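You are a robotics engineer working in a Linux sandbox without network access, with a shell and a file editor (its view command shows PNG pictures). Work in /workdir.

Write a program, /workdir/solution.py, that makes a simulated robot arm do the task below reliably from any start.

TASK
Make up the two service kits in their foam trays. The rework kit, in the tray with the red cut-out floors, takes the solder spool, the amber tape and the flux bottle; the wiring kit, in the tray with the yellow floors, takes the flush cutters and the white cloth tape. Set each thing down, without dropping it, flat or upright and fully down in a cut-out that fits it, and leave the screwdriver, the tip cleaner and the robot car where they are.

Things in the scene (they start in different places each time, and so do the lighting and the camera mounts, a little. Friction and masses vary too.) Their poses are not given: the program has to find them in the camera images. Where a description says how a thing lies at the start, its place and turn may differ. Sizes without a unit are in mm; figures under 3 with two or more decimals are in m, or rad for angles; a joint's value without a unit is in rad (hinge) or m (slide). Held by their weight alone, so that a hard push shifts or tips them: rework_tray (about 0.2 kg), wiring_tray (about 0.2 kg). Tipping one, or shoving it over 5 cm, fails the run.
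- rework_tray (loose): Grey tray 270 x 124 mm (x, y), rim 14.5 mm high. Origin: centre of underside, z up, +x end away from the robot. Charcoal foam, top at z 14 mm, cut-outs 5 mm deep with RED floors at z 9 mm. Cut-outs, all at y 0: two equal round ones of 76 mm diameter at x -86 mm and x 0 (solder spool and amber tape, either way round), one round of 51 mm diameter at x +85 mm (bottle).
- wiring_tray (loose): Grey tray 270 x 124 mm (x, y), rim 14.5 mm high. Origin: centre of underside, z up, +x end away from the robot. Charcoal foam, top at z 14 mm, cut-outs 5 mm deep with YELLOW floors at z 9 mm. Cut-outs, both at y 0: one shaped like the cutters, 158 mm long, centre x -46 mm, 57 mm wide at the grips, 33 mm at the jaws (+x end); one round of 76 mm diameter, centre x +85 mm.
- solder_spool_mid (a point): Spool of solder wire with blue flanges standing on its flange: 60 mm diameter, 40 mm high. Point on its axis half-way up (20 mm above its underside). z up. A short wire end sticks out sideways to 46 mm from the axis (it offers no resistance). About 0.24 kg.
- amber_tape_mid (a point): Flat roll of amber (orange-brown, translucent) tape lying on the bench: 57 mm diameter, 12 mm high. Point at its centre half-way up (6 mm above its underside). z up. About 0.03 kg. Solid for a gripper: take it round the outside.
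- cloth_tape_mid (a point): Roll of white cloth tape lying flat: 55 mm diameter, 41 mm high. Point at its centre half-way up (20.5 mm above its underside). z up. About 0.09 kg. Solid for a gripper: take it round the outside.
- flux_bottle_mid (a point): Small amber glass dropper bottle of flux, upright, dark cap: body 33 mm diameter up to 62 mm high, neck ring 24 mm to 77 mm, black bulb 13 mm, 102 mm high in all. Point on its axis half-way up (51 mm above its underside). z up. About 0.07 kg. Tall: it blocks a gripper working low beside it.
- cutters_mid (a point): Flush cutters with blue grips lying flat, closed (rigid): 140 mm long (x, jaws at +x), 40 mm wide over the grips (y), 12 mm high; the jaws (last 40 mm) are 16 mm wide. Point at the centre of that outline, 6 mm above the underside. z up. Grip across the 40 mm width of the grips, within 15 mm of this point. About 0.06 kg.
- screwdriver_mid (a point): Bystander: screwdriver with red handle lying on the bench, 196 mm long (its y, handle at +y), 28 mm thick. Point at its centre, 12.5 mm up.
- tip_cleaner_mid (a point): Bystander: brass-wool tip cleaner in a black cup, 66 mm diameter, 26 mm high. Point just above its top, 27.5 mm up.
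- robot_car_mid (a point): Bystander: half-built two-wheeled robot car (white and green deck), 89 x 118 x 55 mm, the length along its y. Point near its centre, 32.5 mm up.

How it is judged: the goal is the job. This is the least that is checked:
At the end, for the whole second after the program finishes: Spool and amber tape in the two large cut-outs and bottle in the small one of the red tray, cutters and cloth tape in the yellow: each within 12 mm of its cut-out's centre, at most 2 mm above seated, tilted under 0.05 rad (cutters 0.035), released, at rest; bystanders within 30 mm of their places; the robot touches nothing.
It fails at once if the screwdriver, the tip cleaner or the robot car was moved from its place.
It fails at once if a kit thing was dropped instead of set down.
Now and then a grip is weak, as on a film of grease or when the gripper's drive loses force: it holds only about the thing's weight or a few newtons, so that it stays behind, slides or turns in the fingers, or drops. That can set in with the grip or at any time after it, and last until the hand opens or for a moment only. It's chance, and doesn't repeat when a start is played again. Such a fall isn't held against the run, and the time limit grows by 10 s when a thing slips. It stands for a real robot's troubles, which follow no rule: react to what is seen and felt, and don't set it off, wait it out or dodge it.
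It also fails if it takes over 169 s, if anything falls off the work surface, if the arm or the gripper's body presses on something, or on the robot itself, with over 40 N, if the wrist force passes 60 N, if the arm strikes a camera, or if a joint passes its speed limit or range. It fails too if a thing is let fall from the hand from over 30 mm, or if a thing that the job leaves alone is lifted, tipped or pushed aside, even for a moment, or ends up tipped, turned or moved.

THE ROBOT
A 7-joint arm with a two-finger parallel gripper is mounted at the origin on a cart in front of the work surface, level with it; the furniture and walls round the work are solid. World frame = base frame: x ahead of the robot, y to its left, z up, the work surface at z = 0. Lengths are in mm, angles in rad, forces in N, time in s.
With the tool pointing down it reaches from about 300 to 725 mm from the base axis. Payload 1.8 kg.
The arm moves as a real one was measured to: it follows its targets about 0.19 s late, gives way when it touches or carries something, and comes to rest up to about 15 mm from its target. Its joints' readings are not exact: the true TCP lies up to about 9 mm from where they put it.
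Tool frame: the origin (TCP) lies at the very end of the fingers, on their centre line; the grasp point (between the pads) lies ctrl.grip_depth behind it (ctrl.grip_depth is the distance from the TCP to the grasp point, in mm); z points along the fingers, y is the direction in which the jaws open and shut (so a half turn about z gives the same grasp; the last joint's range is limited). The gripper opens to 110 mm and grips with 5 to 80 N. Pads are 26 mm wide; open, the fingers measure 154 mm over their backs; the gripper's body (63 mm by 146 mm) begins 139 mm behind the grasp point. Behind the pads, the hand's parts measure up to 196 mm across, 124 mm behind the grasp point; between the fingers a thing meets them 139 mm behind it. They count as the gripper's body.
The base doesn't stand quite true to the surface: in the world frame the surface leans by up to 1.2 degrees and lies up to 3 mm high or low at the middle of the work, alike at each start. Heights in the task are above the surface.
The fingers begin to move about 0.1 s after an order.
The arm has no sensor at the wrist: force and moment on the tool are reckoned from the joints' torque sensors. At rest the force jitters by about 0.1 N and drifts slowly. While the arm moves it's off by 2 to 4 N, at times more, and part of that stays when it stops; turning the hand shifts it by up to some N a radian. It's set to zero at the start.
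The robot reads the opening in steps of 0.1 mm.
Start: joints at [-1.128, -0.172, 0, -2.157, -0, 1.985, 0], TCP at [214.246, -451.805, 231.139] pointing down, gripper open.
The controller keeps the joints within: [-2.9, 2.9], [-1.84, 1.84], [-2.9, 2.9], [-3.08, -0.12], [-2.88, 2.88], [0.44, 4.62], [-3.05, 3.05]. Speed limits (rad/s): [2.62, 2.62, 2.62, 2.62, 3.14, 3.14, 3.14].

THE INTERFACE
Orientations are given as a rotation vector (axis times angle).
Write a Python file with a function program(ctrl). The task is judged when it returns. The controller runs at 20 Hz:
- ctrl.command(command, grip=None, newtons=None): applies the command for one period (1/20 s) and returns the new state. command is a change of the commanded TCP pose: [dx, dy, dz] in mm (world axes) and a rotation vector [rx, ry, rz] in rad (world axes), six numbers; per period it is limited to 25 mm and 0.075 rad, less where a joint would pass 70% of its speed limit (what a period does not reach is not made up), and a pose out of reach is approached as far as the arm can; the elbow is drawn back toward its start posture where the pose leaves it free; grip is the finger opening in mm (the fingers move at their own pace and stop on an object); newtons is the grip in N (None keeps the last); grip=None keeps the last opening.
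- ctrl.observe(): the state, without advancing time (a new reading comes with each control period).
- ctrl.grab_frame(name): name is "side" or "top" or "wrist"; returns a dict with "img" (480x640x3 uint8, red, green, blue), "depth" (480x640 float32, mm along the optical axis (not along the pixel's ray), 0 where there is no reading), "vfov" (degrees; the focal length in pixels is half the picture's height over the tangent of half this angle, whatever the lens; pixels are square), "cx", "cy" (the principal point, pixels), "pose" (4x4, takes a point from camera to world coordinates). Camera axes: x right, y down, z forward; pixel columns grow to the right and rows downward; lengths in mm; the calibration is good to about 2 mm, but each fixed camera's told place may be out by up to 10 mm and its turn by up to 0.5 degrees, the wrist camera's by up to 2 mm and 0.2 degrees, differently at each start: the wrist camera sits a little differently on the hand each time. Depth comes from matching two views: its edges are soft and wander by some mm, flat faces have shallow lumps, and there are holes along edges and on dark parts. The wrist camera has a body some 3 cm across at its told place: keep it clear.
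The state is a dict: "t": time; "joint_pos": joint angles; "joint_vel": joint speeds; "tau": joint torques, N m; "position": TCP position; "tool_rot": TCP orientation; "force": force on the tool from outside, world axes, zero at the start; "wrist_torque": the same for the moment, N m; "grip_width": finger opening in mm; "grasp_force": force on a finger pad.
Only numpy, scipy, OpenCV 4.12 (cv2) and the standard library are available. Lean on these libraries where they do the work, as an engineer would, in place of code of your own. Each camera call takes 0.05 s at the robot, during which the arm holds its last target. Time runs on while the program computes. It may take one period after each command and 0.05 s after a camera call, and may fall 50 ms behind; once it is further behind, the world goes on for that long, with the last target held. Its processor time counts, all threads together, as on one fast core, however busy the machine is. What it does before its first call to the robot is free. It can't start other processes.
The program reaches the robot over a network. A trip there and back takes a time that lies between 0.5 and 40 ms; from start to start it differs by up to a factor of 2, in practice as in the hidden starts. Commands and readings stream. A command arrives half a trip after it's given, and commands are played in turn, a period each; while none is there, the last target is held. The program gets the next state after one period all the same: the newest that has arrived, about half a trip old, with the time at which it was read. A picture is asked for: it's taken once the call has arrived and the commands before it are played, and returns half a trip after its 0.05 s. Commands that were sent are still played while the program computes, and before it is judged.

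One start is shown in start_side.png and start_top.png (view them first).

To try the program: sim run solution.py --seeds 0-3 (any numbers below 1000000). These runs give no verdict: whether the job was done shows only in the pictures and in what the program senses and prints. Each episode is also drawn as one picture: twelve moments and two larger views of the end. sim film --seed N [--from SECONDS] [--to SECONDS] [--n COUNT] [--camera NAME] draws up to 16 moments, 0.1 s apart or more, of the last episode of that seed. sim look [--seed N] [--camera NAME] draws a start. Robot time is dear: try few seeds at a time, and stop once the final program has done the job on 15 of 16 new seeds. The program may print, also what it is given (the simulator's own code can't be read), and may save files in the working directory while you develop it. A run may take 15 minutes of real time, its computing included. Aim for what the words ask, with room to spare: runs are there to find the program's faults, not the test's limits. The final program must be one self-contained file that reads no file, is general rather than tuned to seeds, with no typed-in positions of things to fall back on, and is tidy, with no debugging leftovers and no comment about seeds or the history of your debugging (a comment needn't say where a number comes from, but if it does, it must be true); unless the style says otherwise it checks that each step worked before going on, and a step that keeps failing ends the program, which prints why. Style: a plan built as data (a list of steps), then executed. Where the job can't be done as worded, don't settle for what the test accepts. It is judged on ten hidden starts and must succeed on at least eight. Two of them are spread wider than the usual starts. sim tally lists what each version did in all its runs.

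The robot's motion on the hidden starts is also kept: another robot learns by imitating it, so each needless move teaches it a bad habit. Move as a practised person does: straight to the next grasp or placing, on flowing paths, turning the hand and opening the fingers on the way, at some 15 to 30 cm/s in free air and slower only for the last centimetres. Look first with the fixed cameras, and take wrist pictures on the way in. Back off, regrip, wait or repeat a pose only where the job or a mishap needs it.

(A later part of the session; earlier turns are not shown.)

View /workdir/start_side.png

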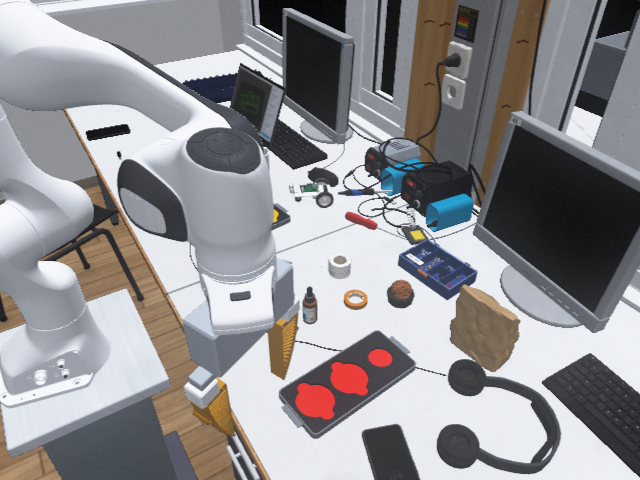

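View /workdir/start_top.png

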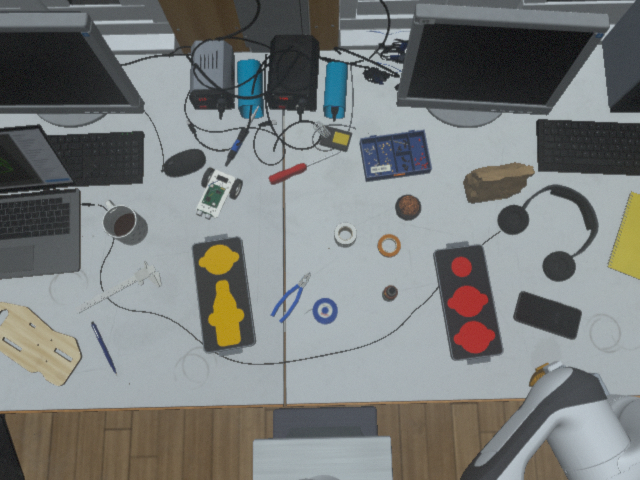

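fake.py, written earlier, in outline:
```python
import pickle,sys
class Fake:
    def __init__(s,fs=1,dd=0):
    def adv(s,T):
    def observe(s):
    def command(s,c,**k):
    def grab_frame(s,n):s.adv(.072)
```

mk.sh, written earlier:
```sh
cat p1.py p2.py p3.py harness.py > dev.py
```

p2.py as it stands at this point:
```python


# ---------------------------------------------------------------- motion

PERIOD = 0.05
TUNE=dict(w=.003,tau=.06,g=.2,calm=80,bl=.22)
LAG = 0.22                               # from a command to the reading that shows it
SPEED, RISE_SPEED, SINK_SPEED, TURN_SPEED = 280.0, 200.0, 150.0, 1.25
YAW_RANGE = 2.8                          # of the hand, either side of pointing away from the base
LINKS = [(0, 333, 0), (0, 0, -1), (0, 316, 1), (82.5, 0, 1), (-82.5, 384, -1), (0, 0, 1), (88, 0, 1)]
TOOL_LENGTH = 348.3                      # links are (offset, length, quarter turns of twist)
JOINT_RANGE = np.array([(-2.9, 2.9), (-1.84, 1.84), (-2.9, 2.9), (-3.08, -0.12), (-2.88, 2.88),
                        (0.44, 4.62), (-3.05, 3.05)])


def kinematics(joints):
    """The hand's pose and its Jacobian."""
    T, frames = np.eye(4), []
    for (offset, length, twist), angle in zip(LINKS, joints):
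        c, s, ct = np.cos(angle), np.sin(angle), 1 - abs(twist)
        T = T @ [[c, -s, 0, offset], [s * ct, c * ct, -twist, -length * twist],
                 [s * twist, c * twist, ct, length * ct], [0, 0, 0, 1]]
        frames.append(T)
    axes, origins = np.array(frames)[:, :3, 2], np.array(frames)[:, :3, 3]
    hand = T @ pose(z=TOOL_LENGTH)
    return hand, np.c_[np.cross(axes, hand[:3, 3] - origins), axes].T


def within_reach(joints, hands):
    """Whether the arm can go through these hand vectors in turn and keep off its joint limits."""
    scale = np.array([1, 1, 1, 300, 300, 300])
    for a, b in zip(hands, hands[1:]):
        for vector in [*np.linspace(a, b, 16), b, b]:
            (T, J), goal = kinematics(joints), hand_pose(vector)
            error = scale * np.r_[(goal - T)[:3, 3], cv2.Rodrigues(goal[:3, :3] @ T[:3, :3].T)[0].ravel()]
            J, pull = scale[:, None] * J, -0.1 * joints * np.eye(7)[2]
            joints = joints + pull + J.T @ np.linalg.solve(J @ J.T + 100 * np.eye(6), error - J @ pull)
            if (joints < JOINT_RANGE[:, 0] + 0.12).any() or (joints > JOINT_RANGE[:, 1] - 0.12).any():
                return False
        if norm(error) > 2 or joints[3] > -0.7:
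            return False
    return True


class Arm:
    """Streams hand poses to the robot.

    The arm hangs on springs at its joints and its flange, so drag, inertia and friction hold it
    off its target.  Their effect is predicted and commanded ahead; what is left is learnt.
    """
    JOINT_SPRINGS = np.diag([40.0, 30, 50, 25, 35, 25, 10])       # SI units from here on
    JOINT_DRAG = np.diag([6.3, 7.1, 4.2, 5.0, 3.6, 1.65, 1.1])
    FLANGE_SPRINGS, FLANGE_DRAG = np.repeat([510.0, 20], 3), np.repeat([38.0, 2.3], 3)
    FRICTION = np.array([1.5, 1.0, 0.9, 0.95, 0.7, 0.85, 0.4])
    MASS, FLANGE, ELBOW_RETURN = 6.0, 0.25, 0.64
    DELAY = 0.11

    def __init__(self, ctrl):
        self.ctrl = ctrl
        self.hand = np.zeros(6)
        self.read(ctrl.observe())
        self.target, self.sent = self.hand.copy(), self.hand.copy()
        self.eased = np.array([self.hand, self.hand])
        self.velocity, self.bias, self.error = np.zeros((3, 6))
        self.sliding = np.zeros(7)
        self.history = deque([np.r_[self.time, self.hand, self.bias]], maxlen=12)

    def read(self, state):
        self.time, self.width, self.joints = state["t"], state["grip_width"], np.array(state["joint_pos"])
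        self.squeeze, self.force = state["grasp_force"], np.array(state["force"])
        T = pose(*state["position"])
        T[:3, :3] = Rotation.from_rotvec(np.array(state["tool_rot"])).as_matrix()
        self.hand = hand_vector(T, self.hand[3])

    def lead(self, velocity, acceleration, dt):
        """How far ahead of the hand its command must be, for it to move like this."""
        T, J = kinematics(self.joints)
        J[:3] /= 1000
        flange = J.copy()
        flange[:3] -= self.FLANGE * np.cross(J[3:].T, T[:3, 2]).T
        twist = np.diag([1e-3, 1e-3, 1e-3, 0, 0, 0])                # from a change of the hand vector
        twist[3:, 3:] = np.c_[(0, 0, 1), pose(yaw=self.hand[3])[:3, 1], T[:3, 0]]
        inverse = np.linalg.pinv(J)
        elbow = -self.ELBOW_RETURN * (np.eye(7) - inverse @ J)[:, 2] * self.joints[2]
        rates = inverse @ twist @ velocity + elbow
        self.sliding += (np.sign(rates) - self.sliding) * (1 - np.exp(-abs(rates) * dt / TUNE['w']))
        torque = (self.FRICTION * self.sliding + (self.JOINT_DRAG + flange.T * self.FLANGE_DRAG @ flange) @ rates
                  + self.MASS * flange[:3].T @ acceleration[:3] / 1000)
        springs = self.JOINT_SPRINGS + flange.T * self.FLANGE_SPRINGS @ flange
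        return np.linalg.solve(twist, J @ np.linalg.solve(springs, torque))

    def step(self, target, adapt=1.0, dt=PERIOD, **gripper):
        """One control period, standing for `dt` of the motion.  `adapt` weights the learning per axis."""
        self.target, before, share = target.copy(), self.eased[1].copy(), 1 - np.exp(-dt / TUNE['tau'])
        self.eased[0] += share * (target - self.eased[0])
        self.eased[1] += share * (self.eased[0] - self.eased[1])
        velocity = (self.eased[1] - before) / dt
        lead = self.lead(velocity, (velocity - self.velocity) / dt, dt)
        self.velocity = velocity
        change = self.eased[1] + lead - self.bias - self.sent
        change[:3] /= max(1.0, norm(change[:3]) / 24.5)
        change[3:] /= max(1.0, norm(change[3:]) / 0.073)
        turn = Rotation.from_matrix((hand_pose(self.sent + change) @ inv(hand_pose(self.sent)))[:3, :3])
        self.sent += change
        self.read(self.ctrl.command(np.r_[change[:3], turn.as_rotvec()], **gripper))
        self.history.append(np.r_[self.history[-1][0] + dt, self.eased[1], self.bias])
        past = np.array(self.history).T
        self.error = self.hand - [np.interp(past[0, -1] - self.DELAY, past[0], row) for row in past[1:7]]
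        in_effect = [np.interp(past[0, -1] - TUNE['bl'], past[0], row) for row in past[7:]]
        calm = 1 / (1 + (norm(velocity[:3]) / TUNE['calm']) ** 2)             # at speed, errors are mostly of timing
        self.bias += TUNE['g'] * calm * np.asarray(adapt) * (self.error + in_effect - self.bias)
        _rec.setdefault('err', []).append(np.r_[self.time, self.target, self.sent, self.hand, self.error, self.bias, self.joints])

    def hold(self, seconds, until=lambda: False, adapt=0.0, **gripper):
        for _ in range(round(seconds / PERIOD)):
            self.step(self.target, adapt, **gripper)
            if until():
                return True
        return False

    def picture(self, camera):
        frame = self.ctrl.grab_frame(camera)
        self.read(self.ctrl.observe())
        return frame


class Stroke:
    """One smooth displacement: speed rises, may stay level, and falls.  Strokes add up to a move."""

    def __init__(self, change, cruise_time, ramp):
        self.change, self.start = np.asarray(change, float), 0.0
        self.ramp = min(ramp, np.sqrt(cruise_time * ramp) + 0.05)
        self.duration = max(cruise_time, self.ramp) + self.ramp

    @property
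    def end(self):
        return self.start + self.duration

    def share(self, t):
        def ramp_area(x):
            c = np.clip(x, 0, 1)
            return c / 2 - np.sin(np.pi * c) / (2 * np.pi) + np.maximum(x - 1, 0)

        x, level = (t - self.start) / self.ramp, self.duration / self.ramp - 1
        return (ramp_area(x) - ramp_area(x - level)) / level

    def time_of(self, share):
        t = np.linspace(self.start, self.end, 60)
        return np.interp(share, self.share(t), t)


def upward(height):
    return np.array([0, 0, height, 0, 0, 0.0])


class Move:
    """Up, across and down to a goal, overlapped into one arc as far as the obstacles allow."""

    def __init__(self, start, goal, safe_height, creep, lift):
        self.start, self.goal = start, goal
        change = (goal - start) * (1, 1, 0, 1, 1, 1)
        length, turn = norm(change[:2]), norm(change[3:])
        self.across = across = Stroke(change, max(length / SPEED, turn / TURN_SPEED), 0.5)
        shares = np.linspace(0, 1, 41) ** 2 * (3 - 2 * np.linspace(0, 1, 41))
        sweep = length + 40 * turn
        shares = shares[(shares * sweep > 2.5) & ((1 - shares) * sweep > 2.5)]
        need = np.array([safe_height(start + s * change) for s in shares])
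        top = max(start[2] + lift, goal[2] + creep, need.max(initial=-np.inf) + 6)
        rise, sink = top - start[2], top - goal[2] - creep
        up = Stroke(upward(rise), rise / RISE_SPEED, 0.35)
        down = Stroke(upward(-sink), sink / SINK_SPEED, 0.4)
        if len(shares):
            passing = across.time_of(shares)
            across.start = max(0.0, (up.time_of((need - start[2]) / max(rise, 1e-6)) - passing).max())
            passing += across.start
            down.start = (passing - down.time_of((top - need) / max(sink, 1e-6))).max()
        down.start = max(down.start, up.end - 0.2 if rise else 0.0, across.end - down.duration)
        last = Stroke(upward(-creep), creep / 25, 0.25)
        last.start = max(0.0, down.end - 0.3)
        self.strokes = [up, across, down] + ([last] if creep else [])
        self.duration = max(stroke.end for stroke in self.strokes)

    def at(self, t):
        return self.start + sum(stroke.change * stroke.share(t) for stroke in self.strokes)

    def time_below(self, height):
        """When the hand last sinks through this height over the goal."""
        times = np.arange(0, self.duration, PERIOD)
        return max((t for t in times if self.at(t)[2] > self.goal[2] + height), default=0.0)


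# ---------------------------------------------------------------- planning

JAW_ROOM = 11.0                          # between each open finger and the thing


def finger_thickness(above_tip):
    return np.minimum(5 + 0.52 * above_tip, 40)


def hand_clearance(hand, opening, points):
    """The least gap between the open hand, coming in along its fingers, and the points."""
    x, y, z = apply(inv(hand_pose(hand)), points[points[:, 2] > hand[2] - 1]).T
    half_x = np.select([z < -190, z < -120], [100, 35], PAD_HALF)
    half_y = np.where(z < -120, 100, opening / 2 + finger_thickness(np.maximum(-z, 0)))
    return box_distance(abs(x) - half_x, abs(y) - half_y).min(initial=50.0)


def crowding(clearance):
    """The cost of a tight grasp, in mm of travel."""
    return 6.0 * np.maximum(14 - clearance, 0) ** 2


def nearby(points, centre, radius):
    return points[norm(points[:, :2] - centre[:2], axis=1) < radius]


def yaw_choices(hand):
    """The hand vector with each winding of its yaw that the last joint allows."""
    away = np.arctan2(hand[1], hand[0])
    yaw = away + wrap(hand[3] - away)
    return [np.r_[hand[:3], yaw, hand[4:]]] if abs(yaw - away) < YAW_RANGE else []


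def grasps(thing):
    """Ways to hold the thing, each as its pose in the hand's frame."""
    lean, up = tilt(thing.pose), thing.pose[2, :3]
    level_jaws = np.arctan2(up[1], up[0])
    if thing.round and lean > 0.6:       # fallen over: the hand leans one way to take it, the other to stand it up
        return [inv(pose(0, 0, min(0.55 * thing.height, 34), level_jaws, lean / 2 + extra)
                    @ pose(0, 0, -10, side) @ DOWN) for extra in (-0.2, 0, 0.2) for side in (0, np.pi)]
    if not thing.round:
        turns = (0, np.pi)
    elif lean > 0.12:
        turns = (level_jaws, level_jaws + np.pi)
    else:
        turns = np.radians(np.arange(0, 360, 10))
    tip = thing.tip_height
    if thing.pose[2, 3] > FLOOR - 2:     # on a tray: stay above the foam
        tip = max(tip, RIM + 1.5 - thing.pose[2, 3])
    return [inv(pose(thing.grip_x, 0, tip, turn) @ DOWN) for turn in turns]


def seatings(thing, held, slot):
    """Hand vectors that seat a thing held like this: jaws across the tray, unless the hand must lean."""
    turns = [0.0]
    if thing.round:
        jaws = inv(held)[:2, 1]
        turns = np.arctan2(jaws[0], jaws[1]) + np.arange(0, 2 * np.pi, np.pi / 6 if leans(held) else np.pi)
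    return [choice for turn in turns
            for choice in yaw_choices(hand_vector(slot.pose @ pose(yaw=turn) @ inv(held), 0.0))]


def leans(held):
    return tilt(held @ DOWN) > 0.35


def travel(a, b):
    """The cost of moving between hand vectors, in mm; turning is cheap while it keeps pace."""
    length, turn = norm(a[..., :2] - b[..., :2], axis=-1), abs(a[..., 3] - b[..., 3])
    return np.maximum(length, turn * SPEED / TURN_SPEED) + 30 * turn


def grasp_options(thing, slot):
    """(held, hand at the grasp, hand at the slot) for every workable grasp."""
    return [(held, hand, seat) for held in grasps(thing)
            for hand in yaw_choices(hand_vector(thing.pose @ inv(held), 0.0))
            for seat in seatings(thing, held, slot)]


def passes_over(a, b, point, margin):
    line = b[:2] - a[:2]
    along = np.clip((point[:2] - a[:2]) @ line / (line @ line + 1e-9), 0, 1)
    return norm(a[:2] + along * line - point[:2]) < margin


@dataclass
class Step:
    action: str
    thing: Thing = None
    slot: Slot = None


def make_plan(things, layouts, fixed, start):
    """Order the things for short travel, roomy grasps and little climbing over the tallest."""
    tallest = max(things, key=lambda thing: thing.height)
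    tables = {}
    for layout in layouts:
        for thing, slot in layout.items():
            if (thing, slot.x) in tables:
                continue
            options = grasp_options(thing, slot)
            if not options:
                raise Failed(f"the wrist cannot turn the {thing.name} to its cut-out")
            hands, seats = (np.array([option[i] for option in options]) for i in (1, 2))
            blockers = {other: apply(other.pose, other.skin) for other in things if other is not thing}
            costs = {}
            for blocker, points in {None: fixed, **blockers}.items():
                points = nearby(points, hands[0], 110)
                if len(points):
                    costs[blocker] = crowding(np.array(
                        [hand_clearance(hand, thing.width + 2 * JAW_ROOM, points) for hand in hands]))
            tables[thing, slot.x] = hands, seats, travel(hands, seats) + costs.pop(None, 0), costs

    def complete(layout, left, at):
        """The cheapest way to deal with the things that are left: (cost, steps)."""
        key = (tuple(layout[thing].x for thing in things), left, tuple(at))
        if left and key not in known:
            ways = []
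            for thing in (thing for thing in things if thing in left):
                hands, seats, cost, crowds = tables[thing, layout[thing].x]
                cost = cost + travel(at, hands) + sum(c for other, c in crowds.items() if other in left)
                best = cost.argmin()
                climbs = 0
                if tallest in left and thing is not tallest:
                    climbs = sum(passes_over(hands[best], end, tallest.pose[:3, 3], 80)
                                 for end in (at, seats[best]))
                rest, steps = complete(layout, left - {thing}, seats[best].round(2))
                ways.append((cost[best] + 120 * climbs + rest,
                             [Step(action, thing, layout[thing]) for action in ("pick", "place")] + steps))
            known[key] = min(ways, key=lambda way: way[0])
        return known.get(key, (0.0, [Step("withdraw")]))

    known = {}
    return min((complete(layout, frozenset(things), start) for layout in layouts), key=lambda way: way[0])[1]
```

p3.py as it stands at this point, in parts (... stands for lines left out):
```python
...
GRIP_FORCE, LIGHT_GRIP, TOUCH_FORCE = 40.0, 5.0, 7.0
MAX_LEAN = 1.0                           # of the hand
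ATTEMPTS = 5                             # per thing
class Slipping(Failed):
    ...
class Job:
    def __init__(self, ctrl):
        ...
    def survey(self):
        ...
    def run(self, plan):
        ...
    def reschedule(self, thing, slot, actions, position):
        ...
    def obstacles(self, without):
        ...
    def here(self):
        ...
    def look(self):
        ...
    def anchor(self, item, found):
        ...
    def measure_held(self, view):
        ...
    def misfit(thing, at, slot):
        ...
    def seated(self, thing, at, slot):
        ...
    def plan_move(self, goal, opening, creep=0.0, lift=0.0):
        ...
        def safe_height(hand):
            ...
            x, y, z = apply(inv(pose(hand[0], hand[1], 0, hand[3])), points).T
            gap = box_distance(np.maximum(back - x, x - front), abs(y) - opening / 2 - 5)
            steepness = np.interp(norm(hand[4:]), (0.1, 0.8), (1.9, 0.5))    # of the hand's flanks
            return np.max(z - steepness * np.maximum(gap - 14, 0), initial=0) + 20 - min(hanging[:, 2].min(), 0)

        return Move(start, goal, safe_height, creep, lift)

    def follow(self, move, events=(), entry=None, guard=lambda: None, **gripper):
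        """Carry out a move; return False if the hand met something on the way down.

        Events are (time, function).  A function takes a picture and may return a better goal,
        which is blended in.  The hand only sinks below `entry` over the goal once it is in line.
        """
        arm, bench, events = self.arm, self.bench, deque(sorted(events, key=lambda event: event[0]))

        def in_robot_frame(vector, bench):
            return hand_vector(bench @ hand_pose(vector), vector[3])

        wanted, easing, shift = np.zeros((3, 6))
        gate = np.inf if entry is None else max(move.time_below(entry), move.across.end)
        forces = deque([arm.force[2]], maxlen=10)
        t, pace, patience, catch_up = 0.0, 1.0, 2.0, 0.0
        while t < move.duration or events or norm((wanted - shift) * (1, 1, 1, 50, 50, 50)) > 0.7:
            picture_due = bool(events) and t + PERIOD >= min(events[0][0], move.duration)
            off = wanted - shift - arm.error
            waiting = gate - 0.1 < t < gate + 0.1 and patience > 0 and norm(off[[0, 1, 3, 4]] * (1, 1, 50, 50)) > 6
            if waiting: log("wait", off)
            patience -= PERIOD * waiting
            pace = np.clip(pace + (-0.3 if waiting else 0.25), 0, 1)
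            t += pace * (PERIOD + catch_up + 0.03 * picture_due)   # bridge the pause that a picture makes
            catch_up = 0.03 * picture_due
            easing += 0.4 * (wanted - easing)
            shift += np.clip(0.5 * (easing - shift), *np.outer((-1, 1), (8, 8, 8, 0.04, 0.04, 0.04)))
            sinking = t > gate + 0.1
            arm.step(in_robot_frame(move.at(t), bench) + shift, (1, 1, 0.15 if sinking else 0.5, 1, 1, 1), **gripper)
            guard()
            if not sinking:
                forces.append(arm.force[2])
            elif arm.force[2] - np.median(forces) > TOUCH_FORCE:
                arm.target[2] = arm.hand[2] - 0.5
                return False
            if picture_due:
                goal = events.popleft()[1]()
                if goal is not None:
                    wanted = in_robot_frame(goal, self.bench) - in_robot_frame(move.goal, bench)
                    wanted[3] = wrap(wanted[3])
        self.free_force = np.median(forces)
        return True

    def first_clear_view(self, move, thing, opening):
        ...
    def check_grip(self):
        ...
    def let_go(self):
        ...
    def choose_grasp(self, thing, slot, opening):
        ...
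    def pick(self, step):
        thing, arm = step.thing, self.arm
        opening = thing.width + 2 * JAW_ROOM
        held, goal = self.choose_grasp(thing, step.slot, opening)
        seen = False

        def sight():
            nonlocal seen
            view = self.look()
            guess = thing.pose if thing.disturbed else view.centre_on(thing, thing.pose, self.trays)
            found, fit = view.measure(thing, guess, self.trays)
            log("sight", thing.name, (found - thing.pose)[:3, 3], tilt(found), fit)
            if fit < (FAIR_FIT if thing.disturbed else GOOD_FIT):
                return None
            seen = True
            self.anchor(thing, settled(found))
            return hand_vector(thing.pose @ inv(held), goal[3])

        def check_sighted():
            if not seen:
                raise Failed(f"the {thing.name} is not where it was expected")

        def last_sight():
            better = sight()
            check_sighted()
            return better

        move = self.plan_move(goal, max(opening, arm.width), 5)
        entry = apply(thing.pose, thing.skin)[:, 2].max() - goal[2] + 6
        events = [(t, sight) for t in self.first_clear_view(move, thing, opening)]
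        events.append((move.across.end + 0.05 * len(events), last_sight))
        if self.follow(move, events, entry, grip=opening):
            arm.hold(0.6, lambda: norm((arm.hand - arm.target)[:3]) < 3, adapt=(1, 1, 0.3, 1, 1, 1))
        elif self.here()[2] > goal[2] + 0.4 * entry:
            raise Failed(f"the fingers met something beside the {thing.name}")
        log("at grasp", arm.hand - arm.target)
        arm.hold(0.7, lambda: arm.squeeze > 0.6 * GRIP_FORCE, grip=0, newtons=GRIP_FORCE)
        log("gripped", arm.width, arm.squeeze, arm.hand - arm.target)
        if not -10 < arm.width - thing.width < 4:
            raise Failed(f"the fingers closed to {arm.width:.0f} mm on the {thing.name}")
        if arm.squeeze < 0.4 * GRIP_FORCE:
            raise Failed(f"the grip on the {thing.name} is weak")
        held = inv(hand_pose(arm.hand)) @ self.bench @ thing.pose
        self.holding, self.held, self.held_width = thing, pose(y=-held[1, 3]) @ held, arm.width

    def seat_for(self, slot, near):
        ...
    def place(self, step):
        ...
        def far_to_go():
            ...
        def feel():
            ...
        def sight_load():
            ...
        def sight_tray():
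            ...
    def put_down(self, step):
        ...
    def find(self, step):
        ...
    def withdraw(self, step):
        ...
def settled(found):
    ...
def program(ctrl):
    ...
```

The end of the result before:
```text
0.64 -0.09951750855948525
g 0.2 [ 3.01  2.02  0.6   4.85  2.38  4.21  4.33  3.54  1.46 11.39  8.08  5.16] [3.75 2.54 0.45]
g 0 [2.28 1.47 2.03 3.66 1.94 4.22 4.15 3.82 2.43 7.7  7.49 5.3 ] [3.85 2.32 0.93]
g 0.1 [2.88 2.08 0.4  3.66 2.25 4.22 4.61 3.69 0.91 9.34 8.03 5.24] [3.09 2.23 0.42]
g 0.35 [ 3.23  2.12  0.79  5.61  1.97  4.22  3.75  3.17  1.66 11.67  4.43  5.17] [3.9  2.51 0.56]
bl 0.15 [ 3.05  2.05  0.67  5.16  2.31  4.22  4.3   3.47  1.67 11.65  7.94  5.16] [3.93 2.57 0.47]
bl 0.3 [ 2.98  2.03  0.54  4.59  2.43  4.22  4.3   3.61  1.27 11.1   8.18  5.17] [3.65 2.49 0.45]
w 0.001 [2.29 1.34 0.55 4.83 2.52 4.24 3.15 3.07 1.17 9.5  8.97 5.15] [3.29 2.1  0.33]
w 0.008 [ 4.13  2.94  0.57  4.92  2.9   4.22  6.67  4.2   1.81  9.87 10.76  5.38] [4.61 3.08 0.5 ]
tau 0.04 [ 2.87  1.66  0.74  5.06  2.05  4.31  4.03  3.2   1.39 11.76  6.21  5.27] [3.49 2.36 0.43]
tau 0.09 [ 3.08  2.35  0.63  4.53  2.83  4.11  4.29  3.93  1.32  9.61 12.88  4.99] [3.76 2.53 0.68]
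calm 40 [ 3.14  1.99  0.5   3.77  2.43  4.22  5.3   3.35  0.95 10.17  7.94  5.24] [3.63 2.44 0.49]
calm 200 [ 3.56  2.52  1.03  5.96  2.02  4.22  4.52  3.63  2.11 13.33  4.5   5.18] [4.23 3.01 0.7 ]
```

```bash
cd /workdir; python3 - <<'E'
s=open('p2.py').read()
s=s.replace("TUNE=dict(w=.003,tau=.06,g=.2,calm=80,bl=.22)\n","").replace("TUNE['w']","0.001").replace("TUNE['tau']","self.EASING").replace("TUNE['calm']","60").replace("TUNE['g']","0.2").replace("TUNE['bl']","2 * self.DELAY").replace("    DELAY = 0.11\n","    DELAY, EASING = 0.11, 0.05\n")
s=s.replace("LAG = 0.22 ","LAG = 0.18 ").replace("from a command to the reading","from a target to the reading")
s=s.replace('''(0.44, 4.62), (-3.05, 3.05)])
''','''(0.44, 4.62), (-3.05, 3.05)])
JOINT_SPEED = np.array([2.62, 2.62, 2.62, 2.62, 3.14, 3.14, 3.14])
''')
a=s.index("    def lead(");b=s.index("    def step(")
s=s[:a]+'''    def jacobians(self):
        """Joint rates to rates of the hand vector, and to the flange's twist."""
        T, J = kinematics(self.joints)
        axes = np.c_[(0, 0, 1), pose(yaw=self.hand[3])[:3, 1], T[:3, 0]]
        return (np.r_[J[:3], np.linalg.solve(axes, J[3:])],
                np.r_[J[:3] / 1000 - self.FLANGE * np.cross(J[3:].T, T[:3, 2]).T, J[3:]])

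    def lead(self, J, flange, velocity, dt):
        """How far ahead of the hand its command must be, for it to move at this velocity."""
        inverse = np.linalg.pinv(J)
        rates = inverse @ velocity - self.ELBOW_RETURN * (np.eye(7) - inverse @ J)[:, 2] * self.joints[2]
        self.sliding += (np.sign(rates) - self.sliding) * (1 - np.exp(-abs(rates) * dt / 0.001))
        torque = (self.FRICTION * self.sliding + (self.JOINT_DRAG + flange.T * self.FLANGE_DRAG @ flange) @ rates
                  + self.MASS * flange[:3].T @ (velocity - self.velocity)[:3] / dt / 1000)
        self.velocity = velocity
        return J @ np.linalg.solve(self.JOINT_SPRINGS + flange.T * self.FLANGE_SPRINGS @ flange, torque)

'''+s[b:]
a=s.index("        lead = self.lead(");b=s.index("        turn = Rotation.from_matrix((hand_pose(self.sent")
s=s[:a]+'''        J, flange = self.jacobians()
        change = self.eased[1] + self.lead(J, flange, velocity, dt) - self.bias - self.sent
        change /= max(1.0, norm(change[:3]) / 24.5, norm(change[3:]) / 0.073,       # so that none is lost
                      (abs(np.linalg.pinv(J) @ change) / (0.6 * JOINT_SPEED * PERIOD)).max())
'''+s[b:]
s=s.replace('''max(length / SPEED, turn / TURN_SPEED), 0.5)''','''max(length / SPEED, turn / TURN_SPEED, norm(change[4:]) / LEAN_SPEED,
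                                                  abs(change[3] - swing) / WRIST_SPEED), 0.5)''')
s=s.replace('''        self.across = across =''','''        swing = np.arctan2(goal[1], goal[0]) - np.arctan2(start[1], start[0])
        self.across = across =''')
s=s.replace("SPEED, RISE_SPEED, SINK_SPEED, TURN_SPEED = 280.0, 200.0, 150.0, 1.25","SPEED, RISE_SPEED, SINK_SPEED = 270.0, 180.0, 150.0\nTURN_SPEED, WRIST_SPEED, LEAN_SPEED = 1.2, 1.5, 0.5")
s=s.replace('''        self.strokes = [up''','''        self.clear = across.time_of(8 / sweep) + 0.1 if len(shares) else 0.0     # of the thing at the start
        self.strokes = [up''')
open('p2.py','w').write(s)
s=open('p3.py').read()
s=s.replace("guard=lambda: None, **gripper):","guard=lambda: None, opening=None):")
s=s.replace('''            t += pace * (PERIOD + catch_up + 0.03 * picture_due)   # bridge the pause that a picture makes
            catch_up = 0.03 * picture_due
''','''            dt = PERIOD + catch_up + 0.035 * picture_due           # bridge the pause that a picture makes
            t, catch_up = t + pace * dt, 0.035 * picture_due
''').replace("(1, 1, 0.15 if sinking else 0.5, 1, 1, 1), **gripper)","(1, 1, 0.4 if sinking else 1, 1, 1, 1),\n                     dt, grip=opening if t > move.clear else None)").replace("entry, grip=opening)","entry, opening=opening)")
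s=s.replace('''if waiting: log("wait", off)''','''if waiting and pace == 1: log("wait", off)''')
open('p3.py','w').write(s)
E
python3 -c "
from fake import *
print(trial(),trial(1.3,.01))"; sh mk.sh; sim run dev.py --seeds 0-1
```

```text
[2.19 1.27 0.39 4.61 2.04 4.13 3.81 2.89 0.95 9.48 5.82 5.01] [ 3.41  2.08  0.31  3.17  4.05  3.98  5.63  3.65  0.56  7.21 11.88  4.83]
seed 0: stopped at 40.08 s: the program stopped with an error, or used up its computing time (40.08 s, 0.48 s of it while the program computed)
  peaks (forces smoothed over 0.04 s; joint_speed as a share of its limit): {'wrist_N': 9.0, 'joint_speed': 0.35}
  printed:
    Traceback (most recent call last):
      File "/workdir/dev.py", line 1251, in program
        _pk.dump(_rec, open(name, 'wb'))
        ~~~~~~~~^^^^^^^^^^^^^^^^^^^^^^^^
    OSError: [Errno 27] File too large
    17.6 s: the cutters slid in the fingers; trying again.
    32.2 s: the solder spool slipped out of the fingers; trying again.
    Both kits are made up.
      0.00 STEP pick amber tape
      2.52 sight amber tape [-0.72 -4.11 -0.02] 0.011 0.96
      2.79 sight amber tape [ 1.41  1.33 -0.09] 0.003 1.0
      3.72 at grasp [-0.    1.03 -1.98  0.    0.    0.  ]
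      3.97 gripped 52.272 39.998 [-0.31 -1.25  0.76  0.   -0.01  0.  ]
      3.97 STEP place amber tape
      4.57 held [-0.33  0.48  0.01] [-0. -0.] 1.0
      5.44 held [0.32 0.37 0.06] [-0.    0.01] 1.0
      5.44 tray [-5.44  2.82  0.  ]
      5.88 wait [-2.74  6.27 -3.68  0.01  0.01  0.01]
      6.03 held [-0.41 -0.6  -0.04] [ 0. -0.] 1.0
      6.03 tray [2.29 3.99 0.  ]
      6.55 held [-0.32  0.29 -0.2 ] [0. 0.] 1.0
      6.55 DOWN amber tape True [-0.52  0.1   0.9 ] 0.004 1.04 -8.454 1.018 0.098 [-0.08  0.68  1.41 -0.   -0.    0.  ]
      6.83 released [-0.15 -0.09 -0.08] 0.004 1.0 (np.float64(-8.85302134549362), np.float64(0.03172194901879344))
      6.83 STEP pick flux bottle
      8.00 sight flux bottle [ 6.88 -5.92 -0.33] 0.007 1.0
      8.68 sight flux bottle [-4.39 -3.3  -0.71] 0.015 1.0
      9.61 at grasp [ 0.67 -0.76 -0.45  0.   -0.    0.  ]
      9.86 gripped 29.592 39.998 [ 0.54 -0.81 -0.55  0.   -0.    0.  ]
      9.86 STEP place flux bottle
     10.71 held [-0.68  0.31  0.74] [ 0.01 -0.01] 0.995
     10.71 tray [-6.18  1.85  0.  ]
     11.28 held [-0.11 -1.02 -0.09] [0.01 0.02] 1.0
     11.28 tray [ 3.02 -1.37  0.  ]
     11.86 held [ 0.34 -0.15  0.29] [0. 0.] 1.0
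     11.86 DOWN flux bottle True [-0.02  1.04 -0.36] 0.004 0.172 -6.741 -0.294 0.092 [-0.05  1.06  1.01  0.    0.    0.  ]
     12.13 released [-0.29  0.56 -0.72] 0.019 1.0 (np.float64(-7.034581568348166), np.float64(-0.41106536992015386))
     12.13 STEP pick cutters
     13.91 sight cutters [ 9.89  1.43 -0.66] 0.008 0.992
     14.59 sight cutters [-6.22  0.17 -0.72] 0.006 1.0
     15.12 at grasp [ 1.32 -0.24 -2.44 -0.01 -0.    0.  ]
     15.37 gripped 34.452 40.32 [-0.68  1.22  0.23 -0.    0.    0.  ]
     15.37 STEP place cutters
     15.97 held [-1.13 -0.41  0.57] [-0.    0.01] 0.889
     17.59 STEP put_down cutters
     17.59 held [3.68 0.12 1.48] [ 0.02 -0.01] 0.979
     19.38 STEP find cutters
     19.68 search 1274 936.0 [ 498.67 -211.3    -0.72] 0.008 1.0
     19.68 STEP pick cutters
     19.91 sight cutters [-0.31 -0.43 -0.71] 0.002 0.983
     20.49 sight cutters [-0.11 -0.84 -0.56] 0.006 0.992
     21.17 at grasp [ 0.52 -0.18 -0.24  0.    0.   -0.  ]
     21.42 gripped 31.644 40.817 [ 0.44 -0.71 -0.28  0.    0.    0.  ]
     21.42 STEP place cutters
     22.17 held [-0.47 -0.37  0.65] [-0.    0.01] 0.865
     22.17 tray [-1.63 -0.76  0.  ]
     22.74 held [-0.41  0.5   0.16] [ 0.   -0.01] 0.978
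     22.74 tray [-2.67 -0.59  0.  ]
     23.32 held [ 1.13 -0.17 -0.2 ] [-0.  0.] 0.99
     23.32 DOWN cutters True [-0.33 -2.11  0.34] 0.004 -0.023 -7.544 0.445 -0.336 [ 0.86 -2.38  1.19  0.    0.    0.  ]
     23.60 released [-0.65 -2.6  -0.42] 0.007 0.992 (np.float64(-6.909094082691723), np.float64(-0.25972222175461823))
     23.60 STEP pick cloth tape
     24.58 sight cloth tape [  7.88 -16.79  -0.18] 0.139 0.465
     25.26 sight cloth tape [ 6.59 -4.65 -0.72] 0.008 1.0
     25.88 at grasp [ 0.18 -1.14  1.89 -0.   -0.    0.  ]
     26.13 gripped 50.436 40.026 [ 0.2  -2.3   2.11  0.   -0.    0.  ]
     26.13 STEP place cloth tape
     26.83 held [ 1.01 -0.98  0.7 ] [-0.  0.] 0.971
     26.83 tray [-3.8  -1.12  0.  ]
     27.42 held [-0.56  0.55 -0.01] [ 0.01 -0.  ] 0.995
     27.42 tray [-2.99  0.12  0.  ]
     28.04 held [ 0.27  0.27 -0.01] [-0.01 -0.  ] 1.0
     28.04 DOWN cloth tape True [0.94 1.51 0.11] 0.008 -0.176 -7.606 0.346 0.889 [ 1.04  1.23  1.01  0.    0.01 -0.01]
     28.32 released [ 1.58  4.17 -0.55] 0.002 0.89 (np.float64(-5.134901504047233), np.float64(-0.49306408898939047))
     28.32 STEP pick solder spool
     29.95 sight solder spool [4.02 3.58 0.39] 0.003 1.0
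     30.07 wait [ 6.49  1.68 -2.48 -0.02  0.01 -0.01]
     30.48 sight solder spool [2.08 1.79 0.28] 0.015 0.994
     31.16 at grasp [ 0.99 -0.66  0.16 -0.01 -0.    0.  ]
     31.41 gripped 55.944 40.007 [ 2.36 -0.81  0.57 -0.   -0.    0.  ]
     31.41 STEP place solder spool
     32.16 STEP find solder spool
     32.46 search 1901 787.0 [546.5  -57.97 118.46] 1.566 0.031
     33.48 search 819 520.0 [515.28 -80.23   0.37] 0.01 1.0
     33.48 STEP pick solder spool
     33.75 sight solder spool [-1.18 -0.17  0.21] 0.005 1.0
     34.33 sight solder spool [-1.53  1.14  0.19] 0.006 1.0
     35.25 at grasp [ 1.21  0.83 -1.72 -0.    0.    0.  ]
     35.50 gripped 56.052 40.001 [ 1.15  0.83 -1.87 -0.    0.    0.  ]
     35.50 STEP place solder spool
     36.10 held [-3.79  1.53  0.02] [0.01 0.01] 0.994
     37.08 held [ 0.3  -2.08 -0.04] [ 0.   -0.01] 1.0
     37.08 tray [-3.54  2.02  0.  ]
     37.61 held [-1.12  4.19 -0.01] [ 0. -0.] 0.994
     37.61 tray [2.93 1.95 0.  ]
     37.61 wait [ 5.67 10.28 -3.61  0.   -0.01  0.  ]
     38.68 held [ 0.42 -3.99 -0.05] [-0.    0.01] 0.994
     38.68 DOWN solder spool True [-0.17  2.9   0.95] 0.008 2.27 -5.042 1.201 3.365 [-0.95 -1.17  1.48 -0.   -0.   -0.  ]
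     38.96 released [0.12 2.54 0.22] 0.006 0.994 (np.float64(-5.237838443734053), np.float64(0.38908129833897576))
     38.96 STEP withdraw None
    data/run_1560.pkl
seed 1: stopped at 30.18 s: the program stopped with an error, or used up its computing time (30.18 s, 0.39 s of it while the program computed)
  peaks (forces smoothed over 0.04 s; joint_speed as a share of its limit): {'wrist_N': 10.01, 'joint_speed': 0.5}
  printed:
    Traceback (most recent call last):
      File "/workdir/dev.py", line 1251, in program
        _pk.dump(_rec, open(name, 'wb'))
        ~~~~~~~~^^^^^^^^^^^^^^^^^^^^^^^^
    OSError: [Errno 27] File too large
    Both kits are made up.
      0.00 STEP pick cloth tape
      2.42 sight cloth tape [ 11.81 -16.99  -0.88] 0.009 0.97
      2.58 wait [ 12.75 -10.37   8.17   0.    -0.     0.01]
      2.78 sight cloth tape [ 2.74  0.32 -0.76] 0.01 1.0
      3.60 at grasp [-1.21  0.   -0.48 -0.    0.    0.  ]
      3.85 gripped 51.3 40.008 [-1.26  0.12 -0.88 -0.   -0.   -0.  ]
      3.85 STEP place cloth tape
      4.45 held [-1.26 -1.2   1.06] [ 0. -0.] 0.986
      5.57 held [ 0.03 -0.3   0.08] [0. 0.] 0.995
      5.57 tray [-4.68  1.97  0.  ]
      6.08 held [0.2  0.21 0.12] [-0.01 -0.  ] 0.995
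      6.08 tray [2.85 0.05 0.  ]
      6.65 held [-0.28  0.08 -0.16] [0. 0.] 0.995
      6.65 DOWN cloth tape True [ 0.34 -1.59 -0.74] 0.002 1.048 -7.602 -0.67 2.364 [ 0.73 -1.39  0.13  0.   -0.   -0.  ]
      6.92 released [ 0.13 -0.83 -0.78] 0.005 1.0 (np.float64(-8.378267820348157), np.float64(-0.6327148692517994))
      6.92 STEP pick cutters
      8.48 sight cutters [ 0.98  1.98 -0.74] 0.011 0.878
      8.65 wait [ 3.98  5.   -5.5   0.03  0.   -0.01]
      8.75 sight cutters [-2.48  1.7  -0.6 ] 0.014 0.975
      9.82 at grasp [-1.5   1.8   1.39  0.   -0.    0.  ]
     10.07 gripped 34.884 39.987 [-0.09  0.89  0.97 -0.   -0.    0.  ]
     10.07 STEP place cutters
     10.67 held [ 0.71 -1.25  0.82] [-0. -0.] 0.851
     11.28 held [-1.14 -0.88  0.01] [0. 0.] 0.941
     11.28 tray [-1.8  -2.05  0.  ]
     11.85 held [-0.1  -0.41  0.03] [-0.   -0.02] 0.919
     11.85 tray [2.2  4.55 0.  ]
     12.17 held [ 0.79 -0.16 -0.3 ] [0.01 0.02] 1.0
     12.17 DOWN cutters False [ 3.74 -2.51  0.09] 0.008 -0.002 -5.497 0.328 1.497 [ 3.74 -0.29  0.72  0.    0.   -0.  ]
     12.44 released [ 4.07 -2.45 -0.55] 0.007 0.992 (np.float64(-5.246341002110179), np.float64(-0.34307573186536544))
     12.44 STEP pick amber tape
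     13.71 sight amber tape [ 0.92 -5.4  -0.15] 0.007 0.881
     14.03 sight amber tape [-1.43  0.76 -0.27] 0.001 1.0
     14.44 at grasp [-0.17 -0.08 -1.25  0.01 -0.    0.  ]
     14.69 gripped 52.596 39.999 [ 0.22 -0.4  -1.17 -0.    0.    0.  ]
     14.69 STEP place amber tape
     15.29 held [0.33 0.34 0.25] [ 0. -0.] 0.87
     16.81 held [-0.6  -1.73  0.15] [ 0. -0.] 0.964
     16.81 tray [-0.28 -4.24  0.  ]
     17.38 held [ 0.05 -0.5  -0.03] [-0. -0.] 0.981
     17.38 tray [-4.    0.54  0.  ]
     17.89 held [-0.58  0.09 -0.18] [-0. -0.] 0.982
     17.89 DOWN amber tape True [ 2.99 -1.68 -0.11] 0.002 -0.876 -5.488 -0.05 2.005 [ 3.36 -0.88  0.44 -0.01 -0.   -0.  ]
     18.16 released [ 2.24 -1.21 -0.14] 0.007 1.0 (np.float64(-6.3703955864014645), np.float64(0.05571553049337119))
     18.16 STEP pick flux bottle
     19.73 sight flux bottle [ 0.52 -0.51 -0.94] 0.011 0.99
     20.34 sight flux bottle [ 5.52  0.2  -1.68] 0.016 0.99
     20.34 wait [ 6.77 -0.87 -3.29  0.   -0.01  0.  ]
     21.36 at grasp [ 0.34 -0.14  0.39 -0.   -0.   -0.  ]
     21.61 gripped 29.592 39.998 [ 0.37 -0.06  0.4   0.   -0.   -0.  ]
     21.61 STEP place flux bottle
     22.21 held [ 0.3  -1.92  1.43] [0.01 0.01] 0.994
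     22.93 held [ 0.29 -0.04  0.29] [0. 0.] 0.994
     22.93 tray [-1.86 -3.78  0.  ]
     23.49 held [-0.55 -0.1  -0.15] [-0.01 -0.01] 1.0
     23.49 tray [-4.05  0.36  0.  ]
     23.96 held [ 0.44 -0.2  -0.16] [0.01 0.  ] 1.0
     23.96 DOWN flux bottle True [ 3.23 -1.47 -0.86] 0.007 -0.174 -4.173 -0.744 0.908 [ 2.75 -1.24 -0.46  0.   -0.   -0.  ]
     24.23 released [ 3.29 -2.06 -0.84] 0.011 1.0 (np.float64(-3.806237492113196), np.float64(-0.6554258171767362))
     24.23 STEP pick solder spool
     25.34 sight solder spool [-3.9  -0.85  0.23] 0.013 1.0
     26.01 sight solder spool [6.46 3.96 0.23] 0.003 0.994
     26.01 wait [ 9.5   1.1  -7.3   0.   -0.    0.01]
     26.73 at grasp [-0.83 -0.44  1.44 -0.   -0.   -0.  ]
     26.98 gripped 56.592 39.98 [ 1.34 -1.28  2.7  -0.   -0.   -0.01]
     26.98 STEP place solder spool
     27.57 held [-0.16 -0.44  0.34] [-0.    0.01] 1.0
     27.99 held [-0.51 -0.48 -0.1 ] [-0.01 -0.01] 0.994
     27.99 tray [-0.7   0.34  0.  ]
     28.51 held [0.37 1.55 0.03] [0.01 0.  ] 1.0
     28.51 tray [-3.43  2.56  0.  ]
     28.88 held [-0.17 -1.2  -0.14] [-0.01 -0.01] 1.0
     28.88 DOWN solder spool False [ 1.67 -2.46  0.12] 0.015 -0.171 -3.871 0.57 -0.202 [ 1.88 -2.32  0.42 -0.    0.    0.  ]
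     29.14 released [ 3.38 -3.76  0.03] 0.008 0.994 (np.float64(-1.8933417828798318), np.float64(0.2854421205434914))
     29.14 STEP withdraw None
    data/run_1561.pkl
seed 0 drawn, picture: /workdir/pics/film_17_0.png
seed 1 drawn, picture: /workdir/pics/film_17_1.png
2 run
```

View /workdir/pics/film_17_0.png

```bash
cd /workdir; ls -la data/run*; rm data/run_156*; df -h . | tail -1; wc -l dev.py
```

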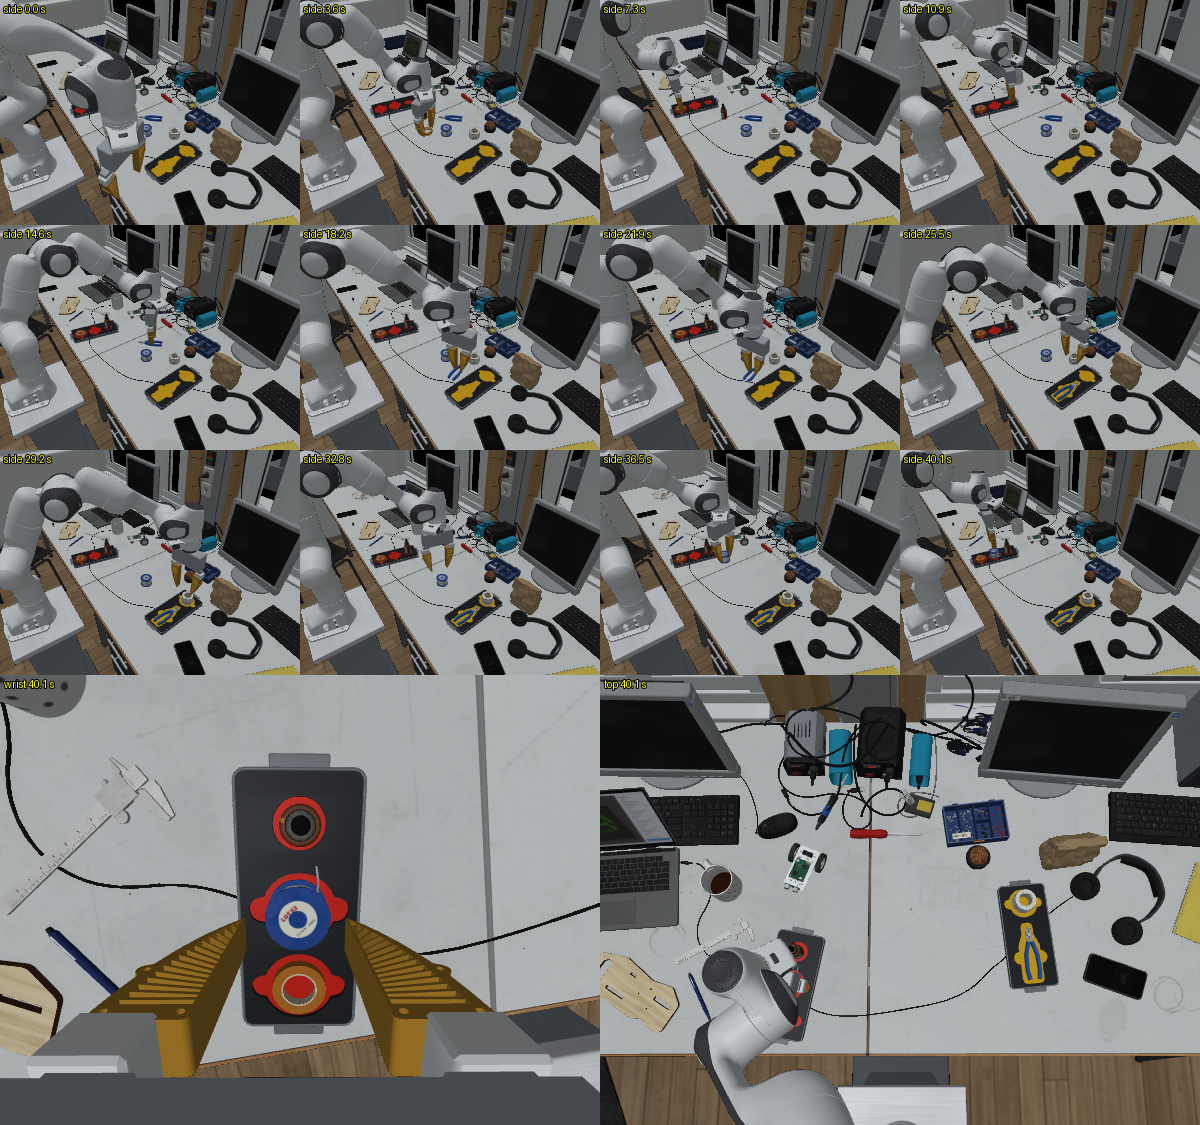

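```text
-rw-r--r-- 1 agent agent 10806116 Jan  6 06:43 data/run_1230.pkl
-rw-r--r-- 1 agent agent 60813771 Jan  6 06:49 data/run_1322.pkl
-rw-r--r-- 1 agent agent 67108864 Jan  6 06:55 data/run_1560.pkl
-rw-r--r-- 1 agent agent 67108864 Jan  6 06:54 data/run_1561.pkl
/dev/vda        252G  2.5G   79G   4% /
1251 dev.py
```

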